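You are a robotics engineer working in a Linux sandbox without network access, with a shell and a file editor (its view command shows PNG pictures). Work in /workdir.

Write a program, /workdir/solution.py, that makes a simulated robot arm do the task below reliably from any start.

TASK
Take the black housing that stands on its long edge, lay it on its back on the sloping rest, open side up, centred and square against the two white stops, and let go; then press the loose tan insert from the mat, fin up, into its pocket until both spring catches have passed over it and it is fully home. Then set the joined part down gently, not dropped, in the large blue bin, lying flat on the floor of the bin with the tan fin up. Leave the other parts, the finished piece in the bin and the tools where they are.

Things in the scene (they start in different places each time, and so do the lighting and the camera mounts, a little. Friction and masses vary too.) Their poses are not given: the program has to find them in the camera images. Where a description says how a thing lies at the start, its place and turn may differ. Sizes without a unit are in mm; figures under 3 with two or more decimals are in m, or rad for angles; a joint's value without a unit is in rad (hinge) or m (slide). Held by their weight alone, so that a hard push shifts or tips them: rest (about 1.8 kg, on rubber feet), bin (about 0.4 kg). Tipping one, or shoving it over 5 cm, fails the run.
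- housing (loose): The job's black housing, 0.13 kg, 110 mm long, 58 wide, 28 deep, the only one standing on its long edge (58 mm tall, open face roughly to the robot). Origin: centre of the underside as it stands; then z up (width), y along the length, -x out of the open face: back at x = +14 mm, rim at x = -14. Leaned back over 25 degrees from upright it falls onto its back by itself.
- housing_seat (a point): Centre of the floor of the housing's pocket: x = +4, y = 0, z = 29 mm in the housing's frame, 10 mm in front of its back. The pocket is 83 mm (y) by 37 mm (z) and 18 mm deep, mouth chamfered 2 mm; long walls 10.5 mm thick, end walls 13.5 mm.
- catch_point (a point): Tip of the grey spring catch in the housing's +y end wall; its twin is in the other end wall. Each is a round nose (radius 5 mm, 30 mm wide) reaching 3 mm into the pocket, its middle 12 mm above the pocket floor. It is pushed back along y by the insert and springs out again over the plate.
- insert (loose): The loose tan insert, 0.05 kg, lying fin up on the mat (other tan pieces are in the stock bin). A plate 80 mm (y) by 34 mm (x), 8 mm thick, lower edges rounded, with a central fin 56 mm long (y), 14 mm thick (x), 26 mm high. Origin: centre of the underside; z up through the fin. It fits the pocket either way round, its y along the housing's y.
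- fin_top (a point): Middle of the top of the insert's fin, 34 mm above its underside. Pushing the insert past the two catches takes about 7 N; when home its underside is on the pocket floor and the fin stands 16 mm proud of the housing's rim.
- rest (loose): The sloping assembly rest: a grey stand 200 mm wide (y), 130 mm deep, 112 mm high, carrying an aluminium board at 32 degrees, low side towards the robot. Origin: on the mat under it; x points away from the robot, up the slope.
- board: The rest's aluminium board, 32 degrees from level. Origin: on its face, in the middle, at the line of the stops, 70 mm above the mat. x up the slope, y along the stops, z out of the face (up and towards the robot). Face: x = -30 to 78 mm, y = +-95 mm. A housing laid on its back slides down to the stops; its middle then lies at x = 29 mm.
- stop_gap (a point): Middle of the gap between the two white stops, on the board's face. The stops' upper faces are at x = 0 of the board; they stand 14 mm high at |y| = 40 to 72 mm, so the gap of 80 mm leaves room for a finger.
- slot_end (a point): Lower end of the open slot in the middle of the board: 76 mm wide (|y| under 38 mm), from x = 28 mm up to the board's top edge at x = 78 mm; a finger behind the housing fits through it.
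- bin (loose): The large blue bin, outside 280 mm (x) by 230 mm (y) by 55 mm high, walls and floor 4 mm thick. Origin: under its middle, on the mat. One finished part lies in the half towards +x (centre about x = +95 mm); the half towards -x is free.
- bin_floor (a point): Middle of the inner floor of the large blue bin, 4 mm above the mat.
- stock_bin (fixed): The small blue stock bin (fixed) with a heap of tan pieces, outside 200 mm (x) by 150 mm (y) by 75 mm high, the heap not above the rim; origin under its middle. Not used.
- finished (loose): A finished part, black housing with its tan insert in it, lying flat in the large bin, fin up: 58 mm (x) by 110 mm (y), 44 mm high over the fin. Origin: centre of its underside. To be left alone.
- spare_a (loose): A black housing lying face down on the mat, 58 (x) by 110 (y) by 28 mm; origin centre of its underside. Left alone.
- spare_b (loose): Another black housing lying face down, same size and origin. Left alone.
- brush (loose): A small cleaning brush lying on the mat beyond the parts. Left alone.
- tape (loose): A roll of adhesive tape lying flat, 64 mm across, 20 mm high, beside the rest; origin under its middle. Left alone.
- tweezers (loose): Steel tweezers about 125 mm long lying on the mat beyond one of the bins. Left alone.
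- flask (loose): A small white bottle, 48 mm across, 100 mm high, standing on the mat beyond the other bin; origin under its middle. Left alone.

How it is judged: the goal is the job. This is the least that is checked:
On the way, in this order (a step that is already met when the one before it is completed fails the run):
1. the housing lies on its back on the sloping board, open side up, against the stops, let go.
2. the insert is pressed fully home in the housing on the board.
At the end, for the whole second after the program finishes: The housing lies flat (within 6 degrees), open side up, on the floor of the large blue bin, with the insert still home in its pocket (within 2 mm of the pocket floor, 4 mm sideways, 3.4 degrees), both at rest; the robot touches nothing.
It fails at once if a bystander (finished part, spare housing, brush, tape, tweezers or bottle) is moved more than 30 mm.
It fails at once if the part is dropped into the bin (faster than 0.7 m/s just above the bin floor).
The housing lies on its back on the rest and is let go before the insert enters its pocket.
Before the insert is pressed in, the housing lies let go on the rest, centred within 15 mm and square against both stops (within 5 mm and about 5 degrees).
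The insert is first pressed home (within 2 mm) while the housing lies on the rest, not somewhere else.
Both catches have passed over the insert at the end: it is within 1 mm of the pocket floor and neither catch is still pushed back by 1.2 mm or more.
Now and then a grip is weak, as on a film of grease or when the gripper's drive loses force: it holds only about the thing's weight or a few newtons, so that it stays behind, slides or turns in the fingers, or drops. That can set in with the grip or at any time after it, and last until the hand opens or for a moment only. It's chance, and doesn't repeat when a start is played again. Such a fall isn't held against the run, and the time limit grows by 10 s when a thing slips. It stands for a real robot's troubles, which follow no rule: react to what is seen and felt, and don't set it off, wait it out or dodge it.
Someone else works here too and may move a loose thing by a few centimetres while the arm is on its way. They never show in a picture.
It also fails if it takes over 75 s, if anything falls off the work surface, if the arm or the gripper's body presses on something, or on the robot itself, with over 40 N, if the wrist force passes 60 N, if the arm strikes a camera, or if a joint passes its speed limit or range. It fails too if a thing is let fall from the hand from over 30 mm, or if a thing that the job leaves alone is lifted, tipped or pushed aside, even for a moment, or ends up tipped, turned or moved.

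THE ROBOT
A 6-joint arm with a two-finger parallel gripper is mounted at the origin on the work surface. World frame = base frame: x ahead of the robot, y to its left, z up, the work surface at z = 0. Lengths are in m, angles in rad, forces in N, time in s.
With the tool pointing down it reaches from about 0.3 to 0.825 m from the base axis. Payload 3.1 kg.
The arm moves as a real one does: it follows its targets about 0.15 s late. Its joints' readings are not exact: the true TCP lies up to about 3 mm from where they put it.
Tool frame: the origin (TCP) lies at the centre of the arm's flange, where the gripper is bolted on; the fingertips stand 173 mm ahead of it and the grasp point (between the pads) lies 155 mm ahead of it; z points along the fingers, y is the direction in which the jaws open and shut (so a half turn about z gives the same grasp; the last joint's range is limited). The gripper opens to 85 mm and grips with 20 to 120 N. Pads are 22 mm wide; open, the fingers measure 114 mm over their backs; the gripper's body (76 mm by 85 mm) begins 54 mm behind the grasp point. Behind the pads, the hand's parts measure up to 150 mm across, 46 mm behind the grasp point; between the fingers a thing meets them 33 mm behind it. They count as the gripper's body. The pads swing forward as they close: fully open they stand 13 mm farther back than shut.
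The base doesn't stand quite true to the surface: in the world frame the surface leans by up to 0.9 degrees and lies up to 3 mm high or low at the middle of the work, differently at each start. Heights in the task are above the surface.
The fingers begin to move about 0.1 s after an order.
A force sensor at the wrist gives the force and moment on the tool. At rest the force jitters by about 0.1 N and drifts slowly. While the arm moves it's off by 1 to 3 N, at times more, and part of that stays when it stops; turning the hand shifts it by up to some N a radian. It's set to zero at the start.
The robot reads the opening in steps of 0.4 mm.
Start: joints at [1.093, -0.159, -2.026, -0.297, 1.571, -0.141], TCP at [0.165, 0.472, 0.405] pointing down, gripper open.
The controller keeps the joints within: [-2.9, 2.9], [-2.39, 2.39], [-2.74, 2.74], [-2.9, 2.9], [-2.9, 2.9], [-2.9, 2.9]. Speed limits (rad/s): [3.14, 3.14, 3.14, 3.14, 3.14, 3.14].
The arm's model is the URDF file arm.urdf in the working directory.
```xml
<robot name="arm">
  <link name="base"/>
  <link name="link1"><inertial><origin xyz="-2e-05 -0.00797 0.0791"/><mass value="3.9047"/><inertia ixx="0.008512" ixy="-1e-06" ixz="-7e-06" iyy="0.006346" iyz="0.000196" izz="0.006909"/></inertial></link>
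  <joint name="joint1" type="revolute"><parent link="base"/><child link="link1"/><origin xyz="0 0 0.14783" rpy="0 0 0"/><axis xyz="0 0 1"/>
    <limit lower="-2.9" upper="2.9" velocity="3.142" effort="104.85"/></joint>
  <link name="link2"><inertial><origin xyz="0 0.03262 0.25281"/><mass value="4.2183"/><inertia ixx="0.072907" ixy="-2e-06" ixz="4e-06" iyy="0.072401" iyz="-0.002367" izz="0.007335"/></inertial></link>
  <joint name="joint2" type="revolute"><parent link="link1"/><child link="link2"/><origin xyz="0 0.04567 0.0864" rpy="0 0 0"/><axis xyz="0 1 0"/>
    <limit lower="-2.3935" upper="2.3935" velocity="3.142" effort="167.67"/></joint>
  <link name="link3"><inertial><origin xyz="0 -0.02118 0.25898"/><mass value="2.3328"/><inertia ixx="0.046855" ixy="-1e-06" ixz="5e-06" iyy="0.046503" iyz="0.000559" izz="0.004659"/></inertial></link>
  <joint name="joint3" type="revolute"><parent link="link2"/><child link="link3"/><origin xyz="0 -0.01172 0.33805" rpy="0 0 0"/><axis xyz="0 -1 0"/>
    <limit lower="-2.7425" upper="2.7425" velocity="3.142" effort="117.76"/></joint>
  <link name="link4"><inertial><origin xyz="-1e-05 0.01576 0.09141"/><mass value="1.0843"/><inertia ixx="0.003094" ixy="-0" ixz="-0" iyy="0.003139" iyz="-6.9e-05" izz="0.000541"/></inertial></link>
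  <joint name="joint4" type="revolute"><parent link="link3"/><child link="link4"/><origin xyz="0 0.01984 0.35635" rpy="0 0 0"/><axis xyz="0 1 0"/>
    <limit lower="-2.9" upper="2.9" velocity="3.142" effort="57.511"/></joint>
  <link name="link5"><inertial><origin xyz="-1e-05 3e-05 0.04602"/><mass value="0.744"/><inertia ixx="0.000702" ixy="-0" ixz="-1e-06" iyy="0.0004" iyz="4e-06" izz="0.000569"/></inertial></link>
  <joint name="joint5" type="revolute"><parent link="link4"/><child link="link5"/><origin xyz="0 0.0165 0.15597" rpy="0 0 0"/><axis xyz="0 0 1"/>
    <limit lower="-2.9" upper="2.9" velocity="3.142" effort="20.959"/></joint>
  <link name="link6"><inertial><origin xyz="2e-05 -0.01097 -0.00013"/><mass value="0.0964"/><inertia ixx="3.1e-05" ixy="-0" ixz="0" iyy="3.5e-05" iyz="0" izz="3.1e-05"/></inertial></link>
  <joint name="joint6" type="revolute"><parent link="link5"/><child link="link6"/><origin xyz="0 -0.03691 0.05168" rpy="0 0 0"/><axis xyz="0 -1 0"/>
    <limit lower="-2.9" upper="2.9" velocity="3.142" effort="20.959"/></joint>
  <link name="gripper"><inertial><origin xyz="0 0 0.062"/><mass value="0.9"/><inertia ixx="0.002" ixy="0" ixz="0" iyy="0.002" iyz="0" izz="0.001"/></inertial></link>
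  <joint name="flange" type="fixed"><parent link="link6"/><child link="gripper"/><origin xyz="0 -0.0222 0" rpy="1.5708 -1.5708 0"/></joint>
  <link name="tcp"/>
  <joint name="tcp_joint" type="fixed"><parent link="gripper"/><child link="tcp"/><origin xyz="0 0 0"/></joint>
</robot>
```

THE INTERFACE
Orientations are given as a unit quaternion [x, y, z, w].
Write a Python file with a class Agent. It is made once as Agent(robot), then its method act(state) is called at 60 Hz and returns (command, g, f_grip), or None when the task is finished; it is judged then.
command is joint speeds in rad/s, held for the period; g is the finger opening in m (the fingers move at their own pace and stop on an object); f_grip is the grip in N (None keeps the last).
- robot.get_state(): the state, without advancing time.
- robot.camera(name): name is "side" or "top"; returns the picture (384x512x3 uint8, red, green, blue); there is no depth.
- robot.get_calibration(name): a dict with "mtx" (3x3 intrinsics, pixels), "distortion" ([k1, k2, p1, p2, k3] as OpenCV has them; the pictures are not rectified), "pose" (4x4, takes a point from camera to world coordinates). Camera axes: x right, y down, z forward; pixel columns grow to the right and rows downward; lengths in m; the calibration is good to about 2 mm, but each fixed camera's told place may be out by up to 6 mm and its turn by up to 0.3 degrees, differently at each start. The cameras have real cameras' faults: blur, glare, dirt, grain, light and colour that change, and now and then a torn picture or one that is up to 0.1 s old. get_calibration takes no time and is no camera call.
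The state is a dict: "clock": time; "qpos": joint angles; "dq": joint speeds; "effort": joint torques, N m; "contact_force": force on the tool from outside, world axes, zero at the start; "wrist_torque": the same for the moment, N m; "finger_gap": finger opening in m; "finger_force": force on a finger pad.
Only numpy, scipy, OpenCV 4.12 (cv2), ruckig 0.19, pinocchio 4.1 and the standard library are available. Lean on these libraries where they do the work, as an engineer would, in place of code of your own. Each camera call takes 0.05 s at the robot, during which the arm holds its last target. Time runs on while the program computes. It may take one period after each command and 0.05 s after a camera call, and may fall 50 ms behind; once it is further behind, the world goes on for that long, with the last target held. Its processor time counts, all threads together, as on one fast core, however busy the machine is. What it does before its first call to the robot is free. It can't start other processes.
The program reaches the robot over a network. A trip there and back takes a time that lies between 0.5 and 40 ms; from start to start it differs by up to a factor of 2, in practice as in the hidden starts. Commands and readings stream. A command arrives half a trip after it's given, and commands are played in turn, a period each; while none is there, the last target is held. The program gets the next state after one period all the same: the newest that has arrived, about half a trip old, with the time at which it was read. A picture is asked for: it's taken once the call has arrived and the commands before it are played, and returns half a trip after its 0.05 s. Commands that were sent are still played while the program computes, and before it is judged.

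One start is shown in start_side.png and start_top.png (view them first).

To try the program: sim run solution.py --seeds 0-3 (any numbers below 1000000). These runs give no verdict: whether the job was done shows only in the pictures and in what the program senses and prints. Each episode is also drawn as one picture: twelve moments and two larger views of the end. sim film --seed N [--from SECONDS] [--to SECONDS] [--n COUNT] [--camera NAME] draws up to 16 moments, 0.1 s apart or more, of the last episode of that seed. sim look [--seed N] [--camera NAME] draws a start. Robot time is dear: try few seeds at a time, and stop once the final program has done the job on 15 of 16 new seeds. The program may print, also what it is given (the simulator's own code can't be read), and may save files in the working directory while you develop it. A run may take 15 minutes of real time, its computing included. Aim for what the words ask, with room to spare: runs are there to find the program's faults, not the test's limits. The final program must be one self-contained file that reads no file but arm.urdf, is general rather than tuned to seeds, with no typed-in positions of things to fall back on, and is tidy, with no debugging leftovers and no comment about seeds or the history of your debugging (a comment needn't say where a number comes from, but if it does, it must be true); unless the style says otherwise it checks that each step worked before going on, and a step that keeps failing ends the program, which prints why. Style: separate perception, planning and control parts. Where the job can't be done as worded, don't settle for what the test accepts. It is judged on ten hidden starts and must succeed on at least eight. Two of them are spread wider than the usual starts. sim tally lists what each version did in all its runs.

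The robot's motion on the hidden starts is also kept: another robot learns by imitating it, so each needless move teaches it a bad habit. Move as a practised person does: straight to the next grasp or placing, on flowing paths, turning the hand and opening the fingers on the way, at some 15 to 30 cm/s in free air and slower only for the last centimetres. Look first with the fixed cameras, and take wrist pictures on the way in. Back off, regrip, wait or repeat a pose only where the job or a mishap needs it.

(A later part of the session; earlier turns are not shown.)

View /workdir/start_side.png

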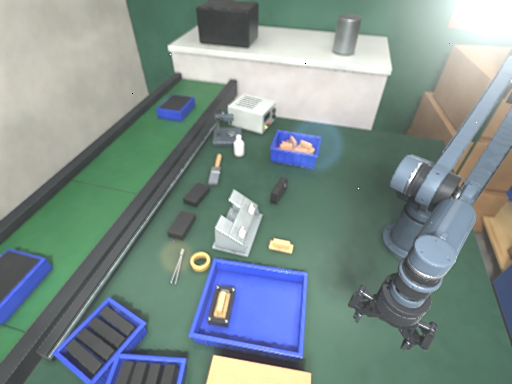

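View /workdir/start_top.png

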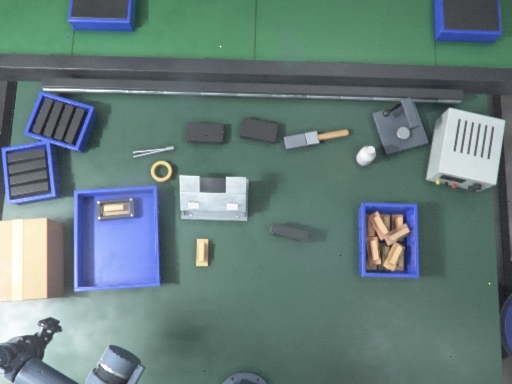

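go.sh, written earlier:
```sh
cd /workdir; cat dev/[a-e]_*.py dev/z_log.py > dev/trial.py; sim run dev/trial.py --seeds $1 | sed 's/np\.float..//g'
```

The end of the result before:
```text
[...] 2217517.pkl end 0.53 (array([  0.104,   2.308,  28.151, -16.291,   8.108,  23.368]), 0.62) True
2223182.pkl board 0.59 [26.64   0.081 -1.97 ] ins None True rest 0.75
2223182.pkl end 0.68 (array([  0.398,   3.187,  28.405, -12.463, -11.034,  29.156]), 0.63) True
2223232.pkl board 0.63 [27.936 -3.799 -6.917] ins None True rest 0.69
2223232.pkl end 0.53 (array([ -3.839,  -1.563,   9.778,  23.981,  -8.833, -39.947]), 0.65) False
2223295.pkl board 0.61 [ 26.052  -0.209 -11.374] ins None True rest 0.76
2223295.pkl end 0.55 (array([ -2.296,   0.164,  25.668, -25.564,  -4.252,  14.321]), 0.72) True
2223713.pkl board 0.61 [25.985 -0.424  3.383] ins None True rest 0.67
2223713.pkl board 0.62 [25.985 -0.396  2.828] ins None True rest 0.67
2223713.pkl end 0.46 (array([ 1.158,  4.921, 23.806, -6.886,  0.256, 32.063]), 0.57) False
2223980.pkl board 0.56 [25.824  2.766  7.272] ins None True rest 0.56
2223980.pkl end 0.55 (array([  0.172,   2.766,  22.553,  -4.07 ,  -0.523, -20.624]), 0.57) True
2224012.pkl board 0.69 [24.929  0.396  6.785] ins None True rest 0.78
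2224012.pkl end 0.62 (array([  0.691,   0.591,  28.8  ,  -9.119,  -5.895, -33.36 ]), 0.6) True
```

```bash
cd /workdir; wc -l dev/[a-e]_*.py; cat dev/a_geom.py dev/b_perc.py
```

```bash
cd /workdir; cat dev/e_job.py
```

```bash
cd /workdir; cat dev/c_plan.py dev/d_ctrl.py
```

```bash
cd /workdir; cat dev/go.sh dev/z_log.py dev/t6.py dev/lib.py; ls dev dev/runs; sim tally
```

```text
  175 dev/a_geom.py
  574 dev/b_perc.py
  255 dev/c_plan.py
  205 dev/d_ctrl.py
  364 dev/e_job.py
 1573 total
"""Lay the housing on the rest, press the insert home and put the joined part in the bin.

Parts of this file: geometry, perception, planning, control, and the job that ties them together.
Lengths are in m and angles in rad, except in the shape tables, which are in mm.
"""
import collections
import copy
import itertools

import cv2
import numpy as np
import pinocchio as pin
import ruckig
from scipy.interpolate import BSpline, CubicSpline
from scipy.ndimage import gaussian_filter1d, maximum_filter
from scipy.spatial.transform import Rotation

cv2.setNumThreads(1)

# ------------------------------------------------------------------------------------------------
# Geometry
# ------------------------------------------------------------------------------------------------
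MM = 1e-3
DEG = np.pi / 180
UP = np.array([0.0, 0.0, 1.0])
inv = np.linalg.inv


def frame(x=0.0, y=0.0, z=0.0, roll=0.0, pitch=0.0, yaw=0.0):
    pose = np.eye(4)
    pose[:3, :3] = pin.rpy.rpyToMatrix(float(roll), float(pitch), float(yaw))
    pose[:3, 3] = x, y, z
    return pose


def nudge(twist):
    """The small displacement given by a shift and a rotation vector."""
    pose = np.eye(4)
    pose[:3, :3] = pin.exp3(np.asarray(twist[3:], float))
    pose[:3, 3] = twist[:3]
    return pose


def twist_of(pose):
    return np.r_[pose[:3, 3], pin.log3(pose[:3, :3])]


def apply(pose, points):
    return points @ pose[:3, :3].T + pose[:3, 3]


def shifted(pose, vector):
    return frame(*vector) @ pose


def heading(pose):
    return np.arctan2(pose[1, 0], pose[0, 0])


def turn_between(a, b):
    return np.linalg.norm(pin.log3(a[:3, :3].T @ b[:3, :3]))


def box(x, y, z):
    """The eight corners of a box with the given ranges in mm."""
    return np.array(list(itertools.product(x, y, z)), float) * MM


def prism(outline, axis, span):
    """A four-cornered outline in mm, drawn out along x (axis 0) or y (axis 1)."""
    a, b, c, d = outline
    return np.array([np.insert(p, axis, s) for s in span for p in (a, b, d, c)], float) * MM


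class Shape:
    """A union of convex six-sided solids, each given by eight corners."""

    FACES = np.array([[0, 1, 3, 2], [4, 5, 7, 6], [0, 1, 5, 4], [2, 3, 7, 6], [0, 2, 6, 4], [1, 3, 7, 5]])
    EDGES = np.array([(0, 1, 0, 2), (2, 3, 0, 3), (0, 2, 0, 4), (1, 3, 0, 5), (4, 5, 1, 2), (6, 7, 1, 3),
                      (4, 6, 1, 4), (5, 7, 1, 5), (0, 4, 2, 4), (1, 5, 2, 5), (2, 6, 3, 4), (3, 7, 3, 5)])

    def __init__(self, *solids):
        self.corners = np.array(solids)
        quads = self.corners[:, self.FACES]
        normals = np.cross(quads[:, :, 2] - quads[:, :, 0], quads[:, :, 3] - quads[:, :, 1])
        normals /= np.linalg.norm(normals, axis=2, keepdims=True)
        middles = quads.mean(2)
        normals *= np.sign(np.sum(normals * (middles - self.corners.mean(1)[:, None]), 2))[..., None]
        self.normals, self.offsets = normals, np.sum(normals * middles, 2)
        self.points = self.corners.reshape(-1, 3)
        self.middle = (self.points.min(0) + self.points.max(0)) / 2

    def range_along(self, origin, rays):
        """For each ray, the multiple of it at which the shape is first met (inf if never)."""
        room = (self.offsets - self.normals @ origin).T[..., None]
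        closing = self.normals.transpose(1, 0, 2) @ rays.T + 1e-12
        t = room / closing
        enter = np.where(closing < 0, t, -np.inf).max(0)
        leave = np.where(closing > 0, t, np.inf).min(0)
        return np.where((enter < leave) & (enter > 0), enter, np.inf).min(0)

    def distance(self, points):
        """A lower bound on each point's distance from the shape, negative inside."""
        return (self.normals @ points.T - self.offsets[..., None]).max(1).min(0)

    def contour_edges(self, eye):
        """End points of the edges between a face that the eye sees and one that it does not."""
        facing = self.normals @ eye > self.offsets
        solid, edge = np.nonzero(facing[:, self.EDGES[:, 2]] != facing[:, self.EDGES[:, 3]])
        ends = self.corners[solid, self.EDGES[edge, 0]], self.corners[solid, self.EDGES[edge, 1]]
        return *ends, self.corners.mean(1)[solid]


SLOPE = 32 * DEG
BOARD = frame(-0.020, 0, 0.070, pitch=-SLOPE)        # the board's frame in the rest's
HOUSING = Shape(box((-29, 29), (-55, 55), (0, 28)))  # origin in the middle of its back, z out of the pocket
POCKET_WALLS = Shape(*[box(span, (-55, 55), (0, 28)) for span in ((-29, -19.5), (19.5, 29))],
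                     *[box((-29, 29), span, (0, 28)) for span in ((-55, -42.5), (42.5, 55))])
SCREWS = box((-23.5, 23.5), (-49, 49), (28,))        # bright heads in the corners of the open face
INSERT = Shape(box((-17, 17), (-40, 40), (0, 8)), box((-7, 7), (-28, 28), (8, 34)))
REST = Shape(box((-65, 65), (-100, 100), (0, 8)),
             *[prism([(-54, 8), (54, 8), (48, 104), (-43, 48)], 1, span) for span in ((-95, -87), (87, 95))],
             *[apply(BOARD, part) for part in (
                 box((-30, 28), (-95, 95), (-6, 0)),
                 box((28, 78), (-95, -38), (-6, 0)), box((28, 78), (38, 95), (-6, 0)),
                 box((-10, 0), (-72, -40), (0, 14)), box((-10, 0), (40, 72), (0, 14)))])
BIN = Shape(box((-140, 140), (-115, 115), (0, 55)), box((-145.5, 145.5), (-119.5, 119.5), (47, 55)))
BIN_WALLS = Shape(*[box(span, (-120, 120), (0, 55)) for span in ((-146, -136), (136, 146))],
                  *[box((-146, 146), span, (0, 55)) for span in ((-120, -111), (111, 120))])
STOCK = Shape(box((-100, 100), (-75, 75), (0, 75)), box((-105, 105), (-80, 80), (67, 75)))

FLAT = np.eye(4)
STANDING = frame(0.014, 0, 0.029, pitch=-90 * DEG)   # the housing on its long edge, pocket towards -x
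ON_SIDE = frame(-0.012, 0, 0.0187, pitch=111 * DEG)  # the insert fallen over, fin towards +x
HALF_TURN = frame(yaw=np.pi)
ON_STOPS = frame(0.029)                              # the housing in the board's frame
SEATED = frame(z=0.010)                              # the insert at home, in the housing's frame
RIM_HEIGHT = 0.018                                   # of the housing's rim above the pocket floor
BIN_FLOOR = frame(z=0.004)
BIN_PLACE = frame(-0.047)                            # on the bin's floor, clear of the finished part


class Body:
    """A thing with a known shape. It lies at `place` on a `support` plane, in a `posture`."""

    def __init__(self, shape, support, place=FLAT, posture=FLAT, tints=()):
        self.shape, self.support, self.place, self.posture, self.tints = shape, support, place, posture, tints

    @property
    def footing(self):
        return self.support @ self.place

    @property
    def pose(self):
        return self.support @ self.place @ self.posture

    @property
    def middle(self):
        return apply(self.pose, self.shape.middle)

    def distance(self, points):
        return self.shape.distance(apply(inv(self.pose), points))

    def but(self, **changes):
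        other = copy.copy(self)
        vars(other).update(changes)
        return other


class Failure(Exception):
    """The job cannot go on."""


class Mishap(Exception):
    """A step went wrong; the scene has to be looked at anew."""


# ------------------------------------------------------------------------------------------------
# Perception
# ------------------------------------------------------------------------------------------------
WORK_X, WORK_Y, REACH = (0.2, 0.86), (-0.62, 0.56), 0.84    # the part of the bench that is searched
LEVEL = frame(np.mean(WORK_X))                              # the table, if the base stood true to it
ON_SUPPORT = np.array([0.02, 0.02, 0, 0, 0, 0.2])           # how freely a fit may shift and turn a thing
HALF_CIRCLE = np.arange(-90, 90, 12) * DEG
FULL_CIRCLE = np.arange(-180, 180, 12) * DEG
NEARLY_SQUARE = np.arange(-32, 33, 4) * DEG

# Channels in which a thing is brighter than its surroundings: weights on red, green and blue, each
# divided by the mat's, and whether to divide by the brightness, which takes shadows out.
TINTS = {"black": ((0.5, -1.0, 0.3), False), "grey": ((0.62, -1.0, 0.44), True),
         "tan": ((1.0, -0.5, -0.5), False), "blue": ((0.0, -1.0, 1.0), False),
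         "dark": ((-0.2, -0.6, -0.2), False), "light": ((0.8, 0.2, 0.0), False),
         "unblue": ((0.0, 0.0, -1.0), False)}
ON_MAT, ON_METAL, IN_BIN, TAN = ("black",), ("dark",), ("unblue",), ("tan", "light")


class Camera:
    def __init__(self, calibration):
        self.matrix = np.array(calibration["mtx"], float)
        self.pose = self.told = np.array(calibration["pose"], float)
        self.maps = cv2.initUndistortRectifyMap(self.matrix, np.array(calibration["distortion"], float),
                                                None, self.matrix, (512, 384), cv2.CV_32FC1)

    @property
    def eye(self):
        return self.pose[:3, 3]

    def project(self, points):
        image = (points - self.eye) @ (self.pose[:3, :3] @ self.matrix.T)
        return image[..., :2] / image[..., 2:]

    def rays(self, pixels):
        return np.c_[pixels, np.ones(len(pixels))] @ (self.pose[:3, :3] @ inv(self.matrix)).T

    def sensitivity(self, points, normals):
        """How far each point's pixel moves along its normal per metre that the point moves."""
        rows = self.matrix @ self.pose[:3, :3].T
        along = np.sum(normals * self.project(points), 1)
        return (normals @ rows[:2] - along[:, None] * rows[2]) / ((points - self.eye) @ rows[2])[:, None]

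    def depth_to(self, bodies, pixels):
        """The depth at which each pixel's ray first meets one of the bodies (inf if it misses them)."""
        rays, depth = self.rays(pixels), np.full(len(pixels), np.inf)
        for body in bodies:
            back = inv(body.pose)
            depth = np.minimum(depth, body.shape.range_along(apply(back, self.eye), rays @ back[:3, :3].T))
        return depth

    def cover(self, bodies):
        """The pixels that the bodies and their blurred borders take up."""
        mask = np.zeros(self.maps[0].shape, np.uint8)
        for body in bodies:
            for corners in self.project(apply(body.pose, body.shape.corners)):
                cv2.fillConvexPoly(mask, cv2.convexHull(corners.round().astype(np.int32)), 1)
        return cv2.dilate(mask, np.ones((5, 5))) > 0

    def hidden(self, points, bodies, pixels=None):
        depth = self.depth_to(bodies, self.project(points) if pixels is None else pixels)
        return depth < (points - self.eye) @ self.pose[:3, 2] - 0.003

    def outline(self, body, others=(), spacing=1.5):
        """Usable points of a body's silhouette: world points, outward image normals, edge numbers.

        The tan insert shows against anything behind it; other things only against their support.
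        """
        pose = body.pose
        start, end, inside = (apply(pose, p) for p in body.shape.contour_edges(apply(inv(pose), self.eye)))
        a, b = self.project(start), self.project(end)
        length = np.linalg.norm(b - a, axis=1) + 1e-9
        normals = (b - a)[:, ::-1] * (1, -1) / length[:, None]
        normals *= np.sign(np.sum(normals * (a - self.project(inside)), 1))[:, None]
        count = np.maximum((length - 1.5) / spacing + 0.5, 0).astype(int)
        edge = np.repeat(np.arange(len(count)), count)
        rank = np.arange(len(edge)) - np.repeat(np.cumsum(count) - count, count)
        share = 0.5 + (rank - (count[edge] - 1) / 2) * spacing / length[edge]
        points, normals = start[edge] + share[:, None] * (end - start)[edge], normals[edge]
        pixels = self.project(points)
        keep = np.all((pixels > 4) & (pixels < (507, 379)), 1)
        if len(body.shape.corners) > 1:
            keep &= np.isinf(self.depth_to([body], pixels + 0.7 * normals))
        points, normals, pixels, edge = points[keep], normals[keep], pixels[keep], edge[keep]
        if others:
            beside = np.r_[pixels + normals, pixels - normals]
            if body.tints == TAN:
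                spoiled = self.hidden(np.r_[points, points], others, beside)
            else:
                spoiled = np.isfinite(self.depth_to(others, beside))
            keep = ~spoiled.reshape(2, -1).any(0)
            points, normals, edge = points[keep], normals[keep], edge[keep]
        return points, normals, edge


def sample(image, pixels):
    """Interpolated image values at a two-dimensional array of pixels."""
    return cv2.remap(image, pixels.astype(np.float32), None, cv2.INTER_LINEAR, borderMode=cv2.BORDER_REPLICATE)


def work_grid(step, height):
    x, y = np.meshgrid(np.arange(*WORK_X, step), np.arange(*WORK_Y, step), indexing="ij")
    return np.stack([x, y, np.full_like(x, height)], -1)


class View:
    """One camera's rectified picture, with the colour channels that outlines are found in."""

    def __init__(self, camera, pictures):
        self.camera = camera
        self.image = cv2.remap(np.mean(pictures, 0, dtype=np.float32), *camera.maps, cv2.INTER_LINEAR,
                               borderMode=cv2.BORDER_REPLICATE)
        self.bench = camera.project(work_grid(0.02, 0.0))
        self.mat = np.median(sample(self.image, self.bench), (0, 1)) + 3
        self.cache = {}

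    def channel(self, tint):
        """The tint's channel, its gradient squashed to less than unit length, and the gradient's noise."""
        if tint not in self.cache:
            weights, ratio = TINTS[tint]
            plain = cv2.transform(self.image, (weights / self.mat)[None])
            if ratio:
                plain /= cv2.GaussianBlur(cv2.transform(self.image, (1 / 3 / self.mat)[None]), (3, 3), 0.5) + 0.25
            smooth = cv2.GaussianBlur(plain, (7, 7), 1.1)
            gx, gy = (cv2.Sobel(smooth, cv2.CV_32F, *order, ksize=1, scale=0.5) for order in ((1, 0), (0, 1)))
            size = cv2.magnitude(gx, gy)
            noise = float(np.median(sample(size, self.bench))) + 1e-4
            size += 3 * cv2.blur(np.minimum(size, 1.5 * noise), (25, 25)) + 0.1 * noise
            self.cache[tint] = plain, cv2.merge([gx / size, gy / size]), noise
        return self.cache[tint]

    def slopes(self, tints):
        if tints not in self.cache:
            self.cache[tints] = cv2.addWeighted(self.channel(tints[0])[1], 0.7, self.channel(tints[-1])[1], 0.3, 0)
        return self.cache[tints]

    def agreement(self, body, others, shifts, spacing):
        """For each shift of the body, how well the gradients agree with its outline, summed over the
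        outline's points; and the number of those points."""
        points, normals, _ = self.camera.outline(body, others, spacing)
        if not len(points):
            return np.zeros(len(shifts)), 0
        moves = self.camera.project(body.middle + shifts) - self.camera.project(body.middle)
        gradients = sample(self.slopes(body.tints), self.camera.project(points)[None] + moves[:, None])
        return -gradients.reshape(len(shifts), -1) @ normals.ravel().astype(np.float32), len(points)
< truncated lines 329-473 >
...          cells = np.round((flat - centre)[:, :2] / step).astype(int).clip(-pad, pad) + (pad, pad + columns[0])
                total = np.zeros((rows, width), np.float32)
                for (i, j), normal in zip(cells.tolist(), (-normals / max(len(normals), 1)).tolist()):
                    for part, weight in zip(plan, normal):
                        total = cv2.scaleAdd(part[i:i + rows, j:j + width], weight, total)
                score[:, columns[0]:columns[-1] + 1] += cv2.dilate(total, np.ones((3, 3))) + total
    return grid, scores.max(0), turns[scores.argmax(0)]


def collides(body, others):
    """Whether the body would reach well into one of the others."""
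    shape = body.shape
    probes = np.vstack([shape.middle + share * (shape.points - shape.middle) for share in (0.0, 0.4, 0.8)])
    return any(other.distance(apply(body.pose, probes)).min() < -0.001 for other in others)


def find(model, views, others, turns, accept=lambda body: True, count=7, enough=0.7):
    """Search the whole bench for a body like the model. Returns the best score and its body.

    The nearer of two similar matches is preferred: the spares and the brush lie beyond the parts.
    """
    grid, scores, best_turns = scan(model, views, others, turns)
    peaks = (scores == maximum_filter(scores, 9)) & (np.hypot(grid[..., 0], grid[..., 1]) < REACH)
    order = np.argsort(-scores[peaks])[:8 * count]
    middle = apply(model.posture, model.shape.middle)
    trials = (model.but(place=frame(x, y, yaw=yaw) @ frame(*-middle[:2]))
              for (x, y, _), yaw in zip(apply(inv(model.support), grid[peaks][order]), best_turns[peaks][order]))
    best, best_rank = (0.0, None), -np.inf
    for trial in itertools.islice((t for t in trials if not collides(t, others)), count):
        body = search(trial, views, others, 0.012, (turns[1] - turns[0]) * np.array([-0.6, 0, 0.6]), 0.003)
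        body = refine(body, views, others, reaches=(2.0, 1.5))
        score = match(body, views, others) * np.sqrt(in_sight(body, [view.camera for view in views], others))
        rank = score - 0.4 * (body.middle[0] - LEVEL[0, 3])
        if rank > best_rank and accept(body):
            best, best_rank = (score, body), rank
        if best_rank > enough:
            break
    return best


def seems_black(body, views, others):
    red, green, blue = np.array([view.contrast(body, others) for view in views]).T
    return np.all(blue < 1.3 * red + 0.1) and green.min() < 1.1 and green.max() < 1.3 and (red / green).max() > 1.03


def seems_tan(body, views, others):
    red, _, blue = np.array([view.contrast(body, others) for view in views]).T
    return (red / blue).max() > 1.12 and red.max() > 1.15


def seems_upright(body, views, others):
    """Whether a standing housing explains the pictures better than one that lies flat."""
    flat = search(body.but(posture=FLAT), views, others, 0.028, (-5 * DEG, 0, 5 * DEG))
    return match(flat, views, others) < match(body, views, others) + 0.03


def shows_screws(housing, view, others):
    """Whether the screw heads of the open face are seen where the housing's pose puts them."""
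    screws = apply(housing.pose, SCREWS)
    screws = screws[~view.camera.hidden(screws, others)]
    if len(screws) < 2:
        return True
    inward = apply(housing.pose, SCREWS * (1, 0.7, 1))
    around = np.array(list(itertools.product((-1.0, -0.5, 0.0, 0.5, 1.0), repeat=2))) * 0.9
    light = view.channel("light")[0]
    heads = sample(light, view.camera.project(screws)[:, None] + around).max(1)
    return np.median(heads) > 0.2 + np.median(sample(light, view.camera.project(inward)[None]))


def headed(body, direction):
    """The body or its half-turned double, whichever has its x nearer to the direction."""
    return body if np.cos(heading(body.footing) - direction) > 0 else body.but(place=body.place @ HALF_TURN)


class Scene:
    """What is known of the things on the bench, kept up to date from the fixed cameras."""

    def __init__(self, robot, arm):
        self.robot, self.arm = robot, arm
        self.cameras = {name: Camera(robot.get_calibration(name)) for name in ("top", "side")}
        self.views, self.arm_bodies, self.tool = [], [], None
        self.first_views, self.first_places = [], {}
        self.bin = self.stock = self.rest = self.housing = self.insert = None

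    @property
    def table(self):
        return self.stock.support

    @property
    def board(self):
        return self.rest.pose @ BOARD

    @property
    def bin_floor(self):
        return self.bin.pose @ BIN_FLOOR

    @property
    def fixtures(self):
        return [self.bin, self.stock, self.rest]

    def look(self, shots=1, at=None):
        """Take pictures; if they are wanted for one body, only with the cameras that the arm leaves it to."""
        cameras = self.cameras
        if at is not None:
            arm = self.arm.bodies(self.arm.target)
            useful = {name: c for name, c in cameras.items() if in_sight(at, [c], arm) > 0.3}
            cameras = useful or cameras
        pictures = {name: [] for name in cameras}
        for name in list(cameras) * shots:
            pictures[name].append(self.robot.camera(name))
        self.arm_bodies = self.arm.bodies(self.robot.get_state()["qpos"])
        self.tool = self.arm_bodies[0].pose
        self.views = [View(camera, pictures[name]) for name, camera in cameras.items()]

    def sees(self, body, others):
        return in_sight(body, [view.camera for view in self.views], others) > 0.15

    def clutter(self, body):
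        """The things that may spoil a body's outline; what it lies on is its background."""
        backdrop = {ON_METAL: self.rest, IN_BIN: self.bin}.get(body.tints)
        things = [f for f in self.fixtures if f.shape is not body.shape and f is not backdrop]
        if body.shape is REST and self.housing and self.housing.tints == ON_METAL:
            things.append(self.housing)
        return things + self.arm_bodies

    def score(self, body):
        return match(body, self.views, self.clutter(body))

    def score_in_place(self, body):
        """The body's score if it may shift by a few millimetres."""
        settled = refine(body, self.views, self.clutter(body), 0.15 * ON_SUPPORT, (1.5,))
        return max(self.score(body), self.score(settled))

    def survey(self):
        """Find everything, and bring the two cameras to agree. Returns what is missing, if anything."""
        self.look(3)
        views = self.first_views = self.views
        self.housing = None
        score, self.bin = find(Body(BIN, LEVEL, tints=("blue",)), views[:1], [], NEARLY_SQUARE, count=3)
        if score < 0.4:
            return "large bin"
        score, self.stock = find(Body(STOCK, LEVEL, tints=("blue",)), views[:1], [self.bin], NEARLY_SQUARE, count=3)
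        if score < 0.4:
            return "stock bin"
        adjust([self.bin, self.stock], views, (5, 3))
        score, self.rest = find(Body(REST, self.table, tints=("grey", "light")), views, [self.bin, self.stock],
                                NEARLY_SQUARE, count=3, enough=0.55)
        if score < 0.3:
            return "rest"
        adjust(self.fixtures, views, (2.5, 1.5))
        others = self.fixtures
        score, housing = find(Body(HOUSING, self.table, posture=STANDING, tints=ON_MAT), views, others, HALF_CIRCLE,
                              lambda b: seems_black(b, views, others) and seems_upright(b, views, others), enough=0.58)
        if score < 0.25:
            return "standing housing"
        score, self.insert = find(Body(INSERT, self.table, tints=TAN), views, others, HALF_CIRCLE,
                                  lambda b: seems_tan(b, views, others))
        if score < 0.35:
            return "insert"
        self.housing = headed(housing, np.arctan2(*housing.middle[1::-1]) / 2)
        adjust(self.fixtures + [self.insert, self.housing], views, (2.0, 1.5))
        self.first_places = {HOUSING: self.housing.middle, INSERT: self.insert.middle}
        return None

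    def track(self, body):
        """The body itself if it is still in place or hidden, a moved copy if it has moved, None if unclear."""
        others = self.clutter(body)
        if not self.sees(body, others) or self.score(body) > 0.58:
            return body
        stayed = self.score_in_place(body)
        quarters = [body.but(place=frame(x, y) @ body.place) for x in (-0.032, 0.032) for y in (-0.032, 0.032)]
        found = [search(start, self.views, others, 0.036, np.arange(-21, 22, 7) * DEG) for start in quarters]
        found = sorted(found, key=self.score)[-2:]
        moved = max((refine(b, self.views, others, reaches=(2.5, 1.5)) for b in found), key=self.score)
        far = np.linalg.norm(moved.middle - body.middle) > 0.008 or turn_between(moved.pose, body.pose) > 8 * DEG
        if far and self.score(moved) > stayed + 0.07:
            return moved if self.score(moved) > 0.33 else None
        return body if stayed > 0.15 else None

    def track_fixture(self, name):
        """Follow the rest or the bin, with the housing if that lies on it. Returns whether it has moved."""
        old = getattr(self, name)
        new = self.track(old) or old
        if new is old:
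            return False
        setattr(self, name, new)
        if self.housing.tints == {"rest": ON_METAL, "bin": IN_BIN}[name]:
            self.housing = self.housing.but(support=new.pose @ inv(old.pose) @ self.housing.support)
        return True

    def on_board(self, housing):
        """The housing as measured on the board; one that lies at the stops takes its place from them."""
        housing = headed(housing, heading(self.board))
        x, y = housing.place[:2, 3]
        if abs(x - ON_STOPS[0, 3] + 0.002) < 0.006 and abs(heading(housing.place)) < 4 * DEG:
            return housing.but(place=frame(0, y) @ ON_STOPS)
        return housing

    def fit_on_board(self, others=()):
        """Measure the housing that should lie on the board. Returns whether it is seen there."""
        others = self.clutter(self.housing) + list(others)
        if not self.sees(self.housing, others):
            return True
        housing = refine(self.housing, self.views, others)
        if match(housing, self.views, others) < 0.55:
            found = search(self.housing, self.views, others, 0.03, np.arange(-12, 13, 4) * DEG, 0.003)
            housing = max(housing, refine(found, self.views, others), key=lambda b: match(b, self.views, others))
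        if match(housing, self.views, others) < 0.28:
            return False
        self.housing = self.on_board(housing)
        return True

    def fit_in_hand(self, held):
        """Measure a held body, whose support is the plane between the pads.

        Returns it (None if it is not seen) and whether it has slid or turned in the fingers.
        """
        held, others = held.but(support=self.tool @ held.support), self.arm_bodies
        fitted = refine(held, self.views, others, np.array([0.005, 0.004, 0.004, 0.005, 0.005, 0.03]), (3, 2, 1.5, 1.5))
        score, slipped = match(fitted, self.views, others), False
        if score < 0.6:
            slid = search(held, self.views, others, 0.018, np.arange(-40, 41, 5) * DEG, 0.003)
            slid = refine(slid, self.views, others, np.array([0.004, 0.004, 0.004, 0.005, 0.005, 0.05]))
            if match(slid, self.views, others) > max(score + 0.15, 0.45):
                fitted, score, slipped = slid, match(slid, self.views, others), True
        return (fitted.but(support=inv(self.tool) @ fitted.support) if score > 0.25 else None), slipped

    def insert_in(self, housing):
        """The insert, if it is seen in or on the housing's pocket."""
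        others = self.arm_bodies + [housing.but(shape=POCKET_WALLS)]
        freedom = np.array([0.002, 0.003, 0.002, 0.03, 0.03, 0.05])
        trials = [refine(Body(INSERT, housing.pose, frame(z=z) @ SEATED, tints=TAN), self.views, others, freedom)
                  for z in (0.0, 0.013, RIM_HEIGHT)]
        best = max(trials, key=lambda body: match(body, self.views, others))
        return best if match(best, self.views, others) > 0.45 and seems_tan(best, self.views, others) else None

    def novelty(self, body):
        """How much better the body matches now than at the start, which tells the parts from bystanders."""
        if np.linalg.norm(body.middle - self.first_places[body.shape]) < 0.06:
            return self.score(body)
        return self.score(body) - max(0.0, match(body, self.first_views, self.clutter(body)))

    def candidates(self, model, seems):
        """The best match for a fallen part on the mat."""
        others = self.clutter(model)
        _, body = find(model, self.views, others, HALF_CIRCLE if model.posture is not ON_SIDE else FULL_CIRCLE,
                       lambda b: seems(b, self.views, others) and self.novelty(b) > 0.25, count=9)
        return [body] if body else []

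    def best_on(self, model, radius):
        others = self.clutter(model)
        return refine(search(model, self.views, others, radius, HALF_CIRCLE), self.views, others)

    def find_housing(self):
        """Look for the housing wherever it may have fallen. Returns whether it was found."""
        found = [self.best_on(Body(HOUSING, self.board, ON_STOPS, tints=ON_METAL), 0.06)]
        for posture in (FLAT, STANDING):
            found += self.candidates(Body(HOUSING, self.table, posture=posture, tints=ON_MAT), seems_black)
            found.append(self.best_on(Body(HOUSING, self.bin_floor, BIN_PLACE, posture, IN_BIN), 0.085))
        best = max(found, key=self.novelty)
        if self.novelty(best) < 0.3 or not self.sees(best, self.arm_bodies):
            return False
        self.housing = self.on_board(best) if best.tints == ON_METAL else headed(best, heading(self.housing.footing))
        return True

    def find_insert(self):
        """Look for the loose insert wherever it may have fallen. Returns whether it was found."""
        found = [self.best_on(Body(INSERT, support, place, tints=TAN), 0.08)
                 for support, place in ((self.board, ON_STOPS), (self.housing.pose @ frame(z=0.028), FLAT))]
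        found = [body for body in found if seems_tan(body, self.views, self.arm_bodies)]
        for posture in (FLAT, ON_SIDE):
            found += self.candidates(Body(INSERT, self.table, posture=posture, tints=TAN), seems_tan)
        best = max(found, key=self.novelty, default=None)
        if best is None or self.novelty(best) < 0.4:
            return False
        self.insert = best
        return True

    def joined_in_bin(self):
        """Whether the housing is seen where it was set down in the bin, with the insert in it."""
        others = self.clutter(self.housing)
        housing = refine(search(self.housing, self.views, others, 0.02, (0.0,)), self.views, others)
        return self.score(housing) > 0.3 and self.insert_in(housing) is not None
```

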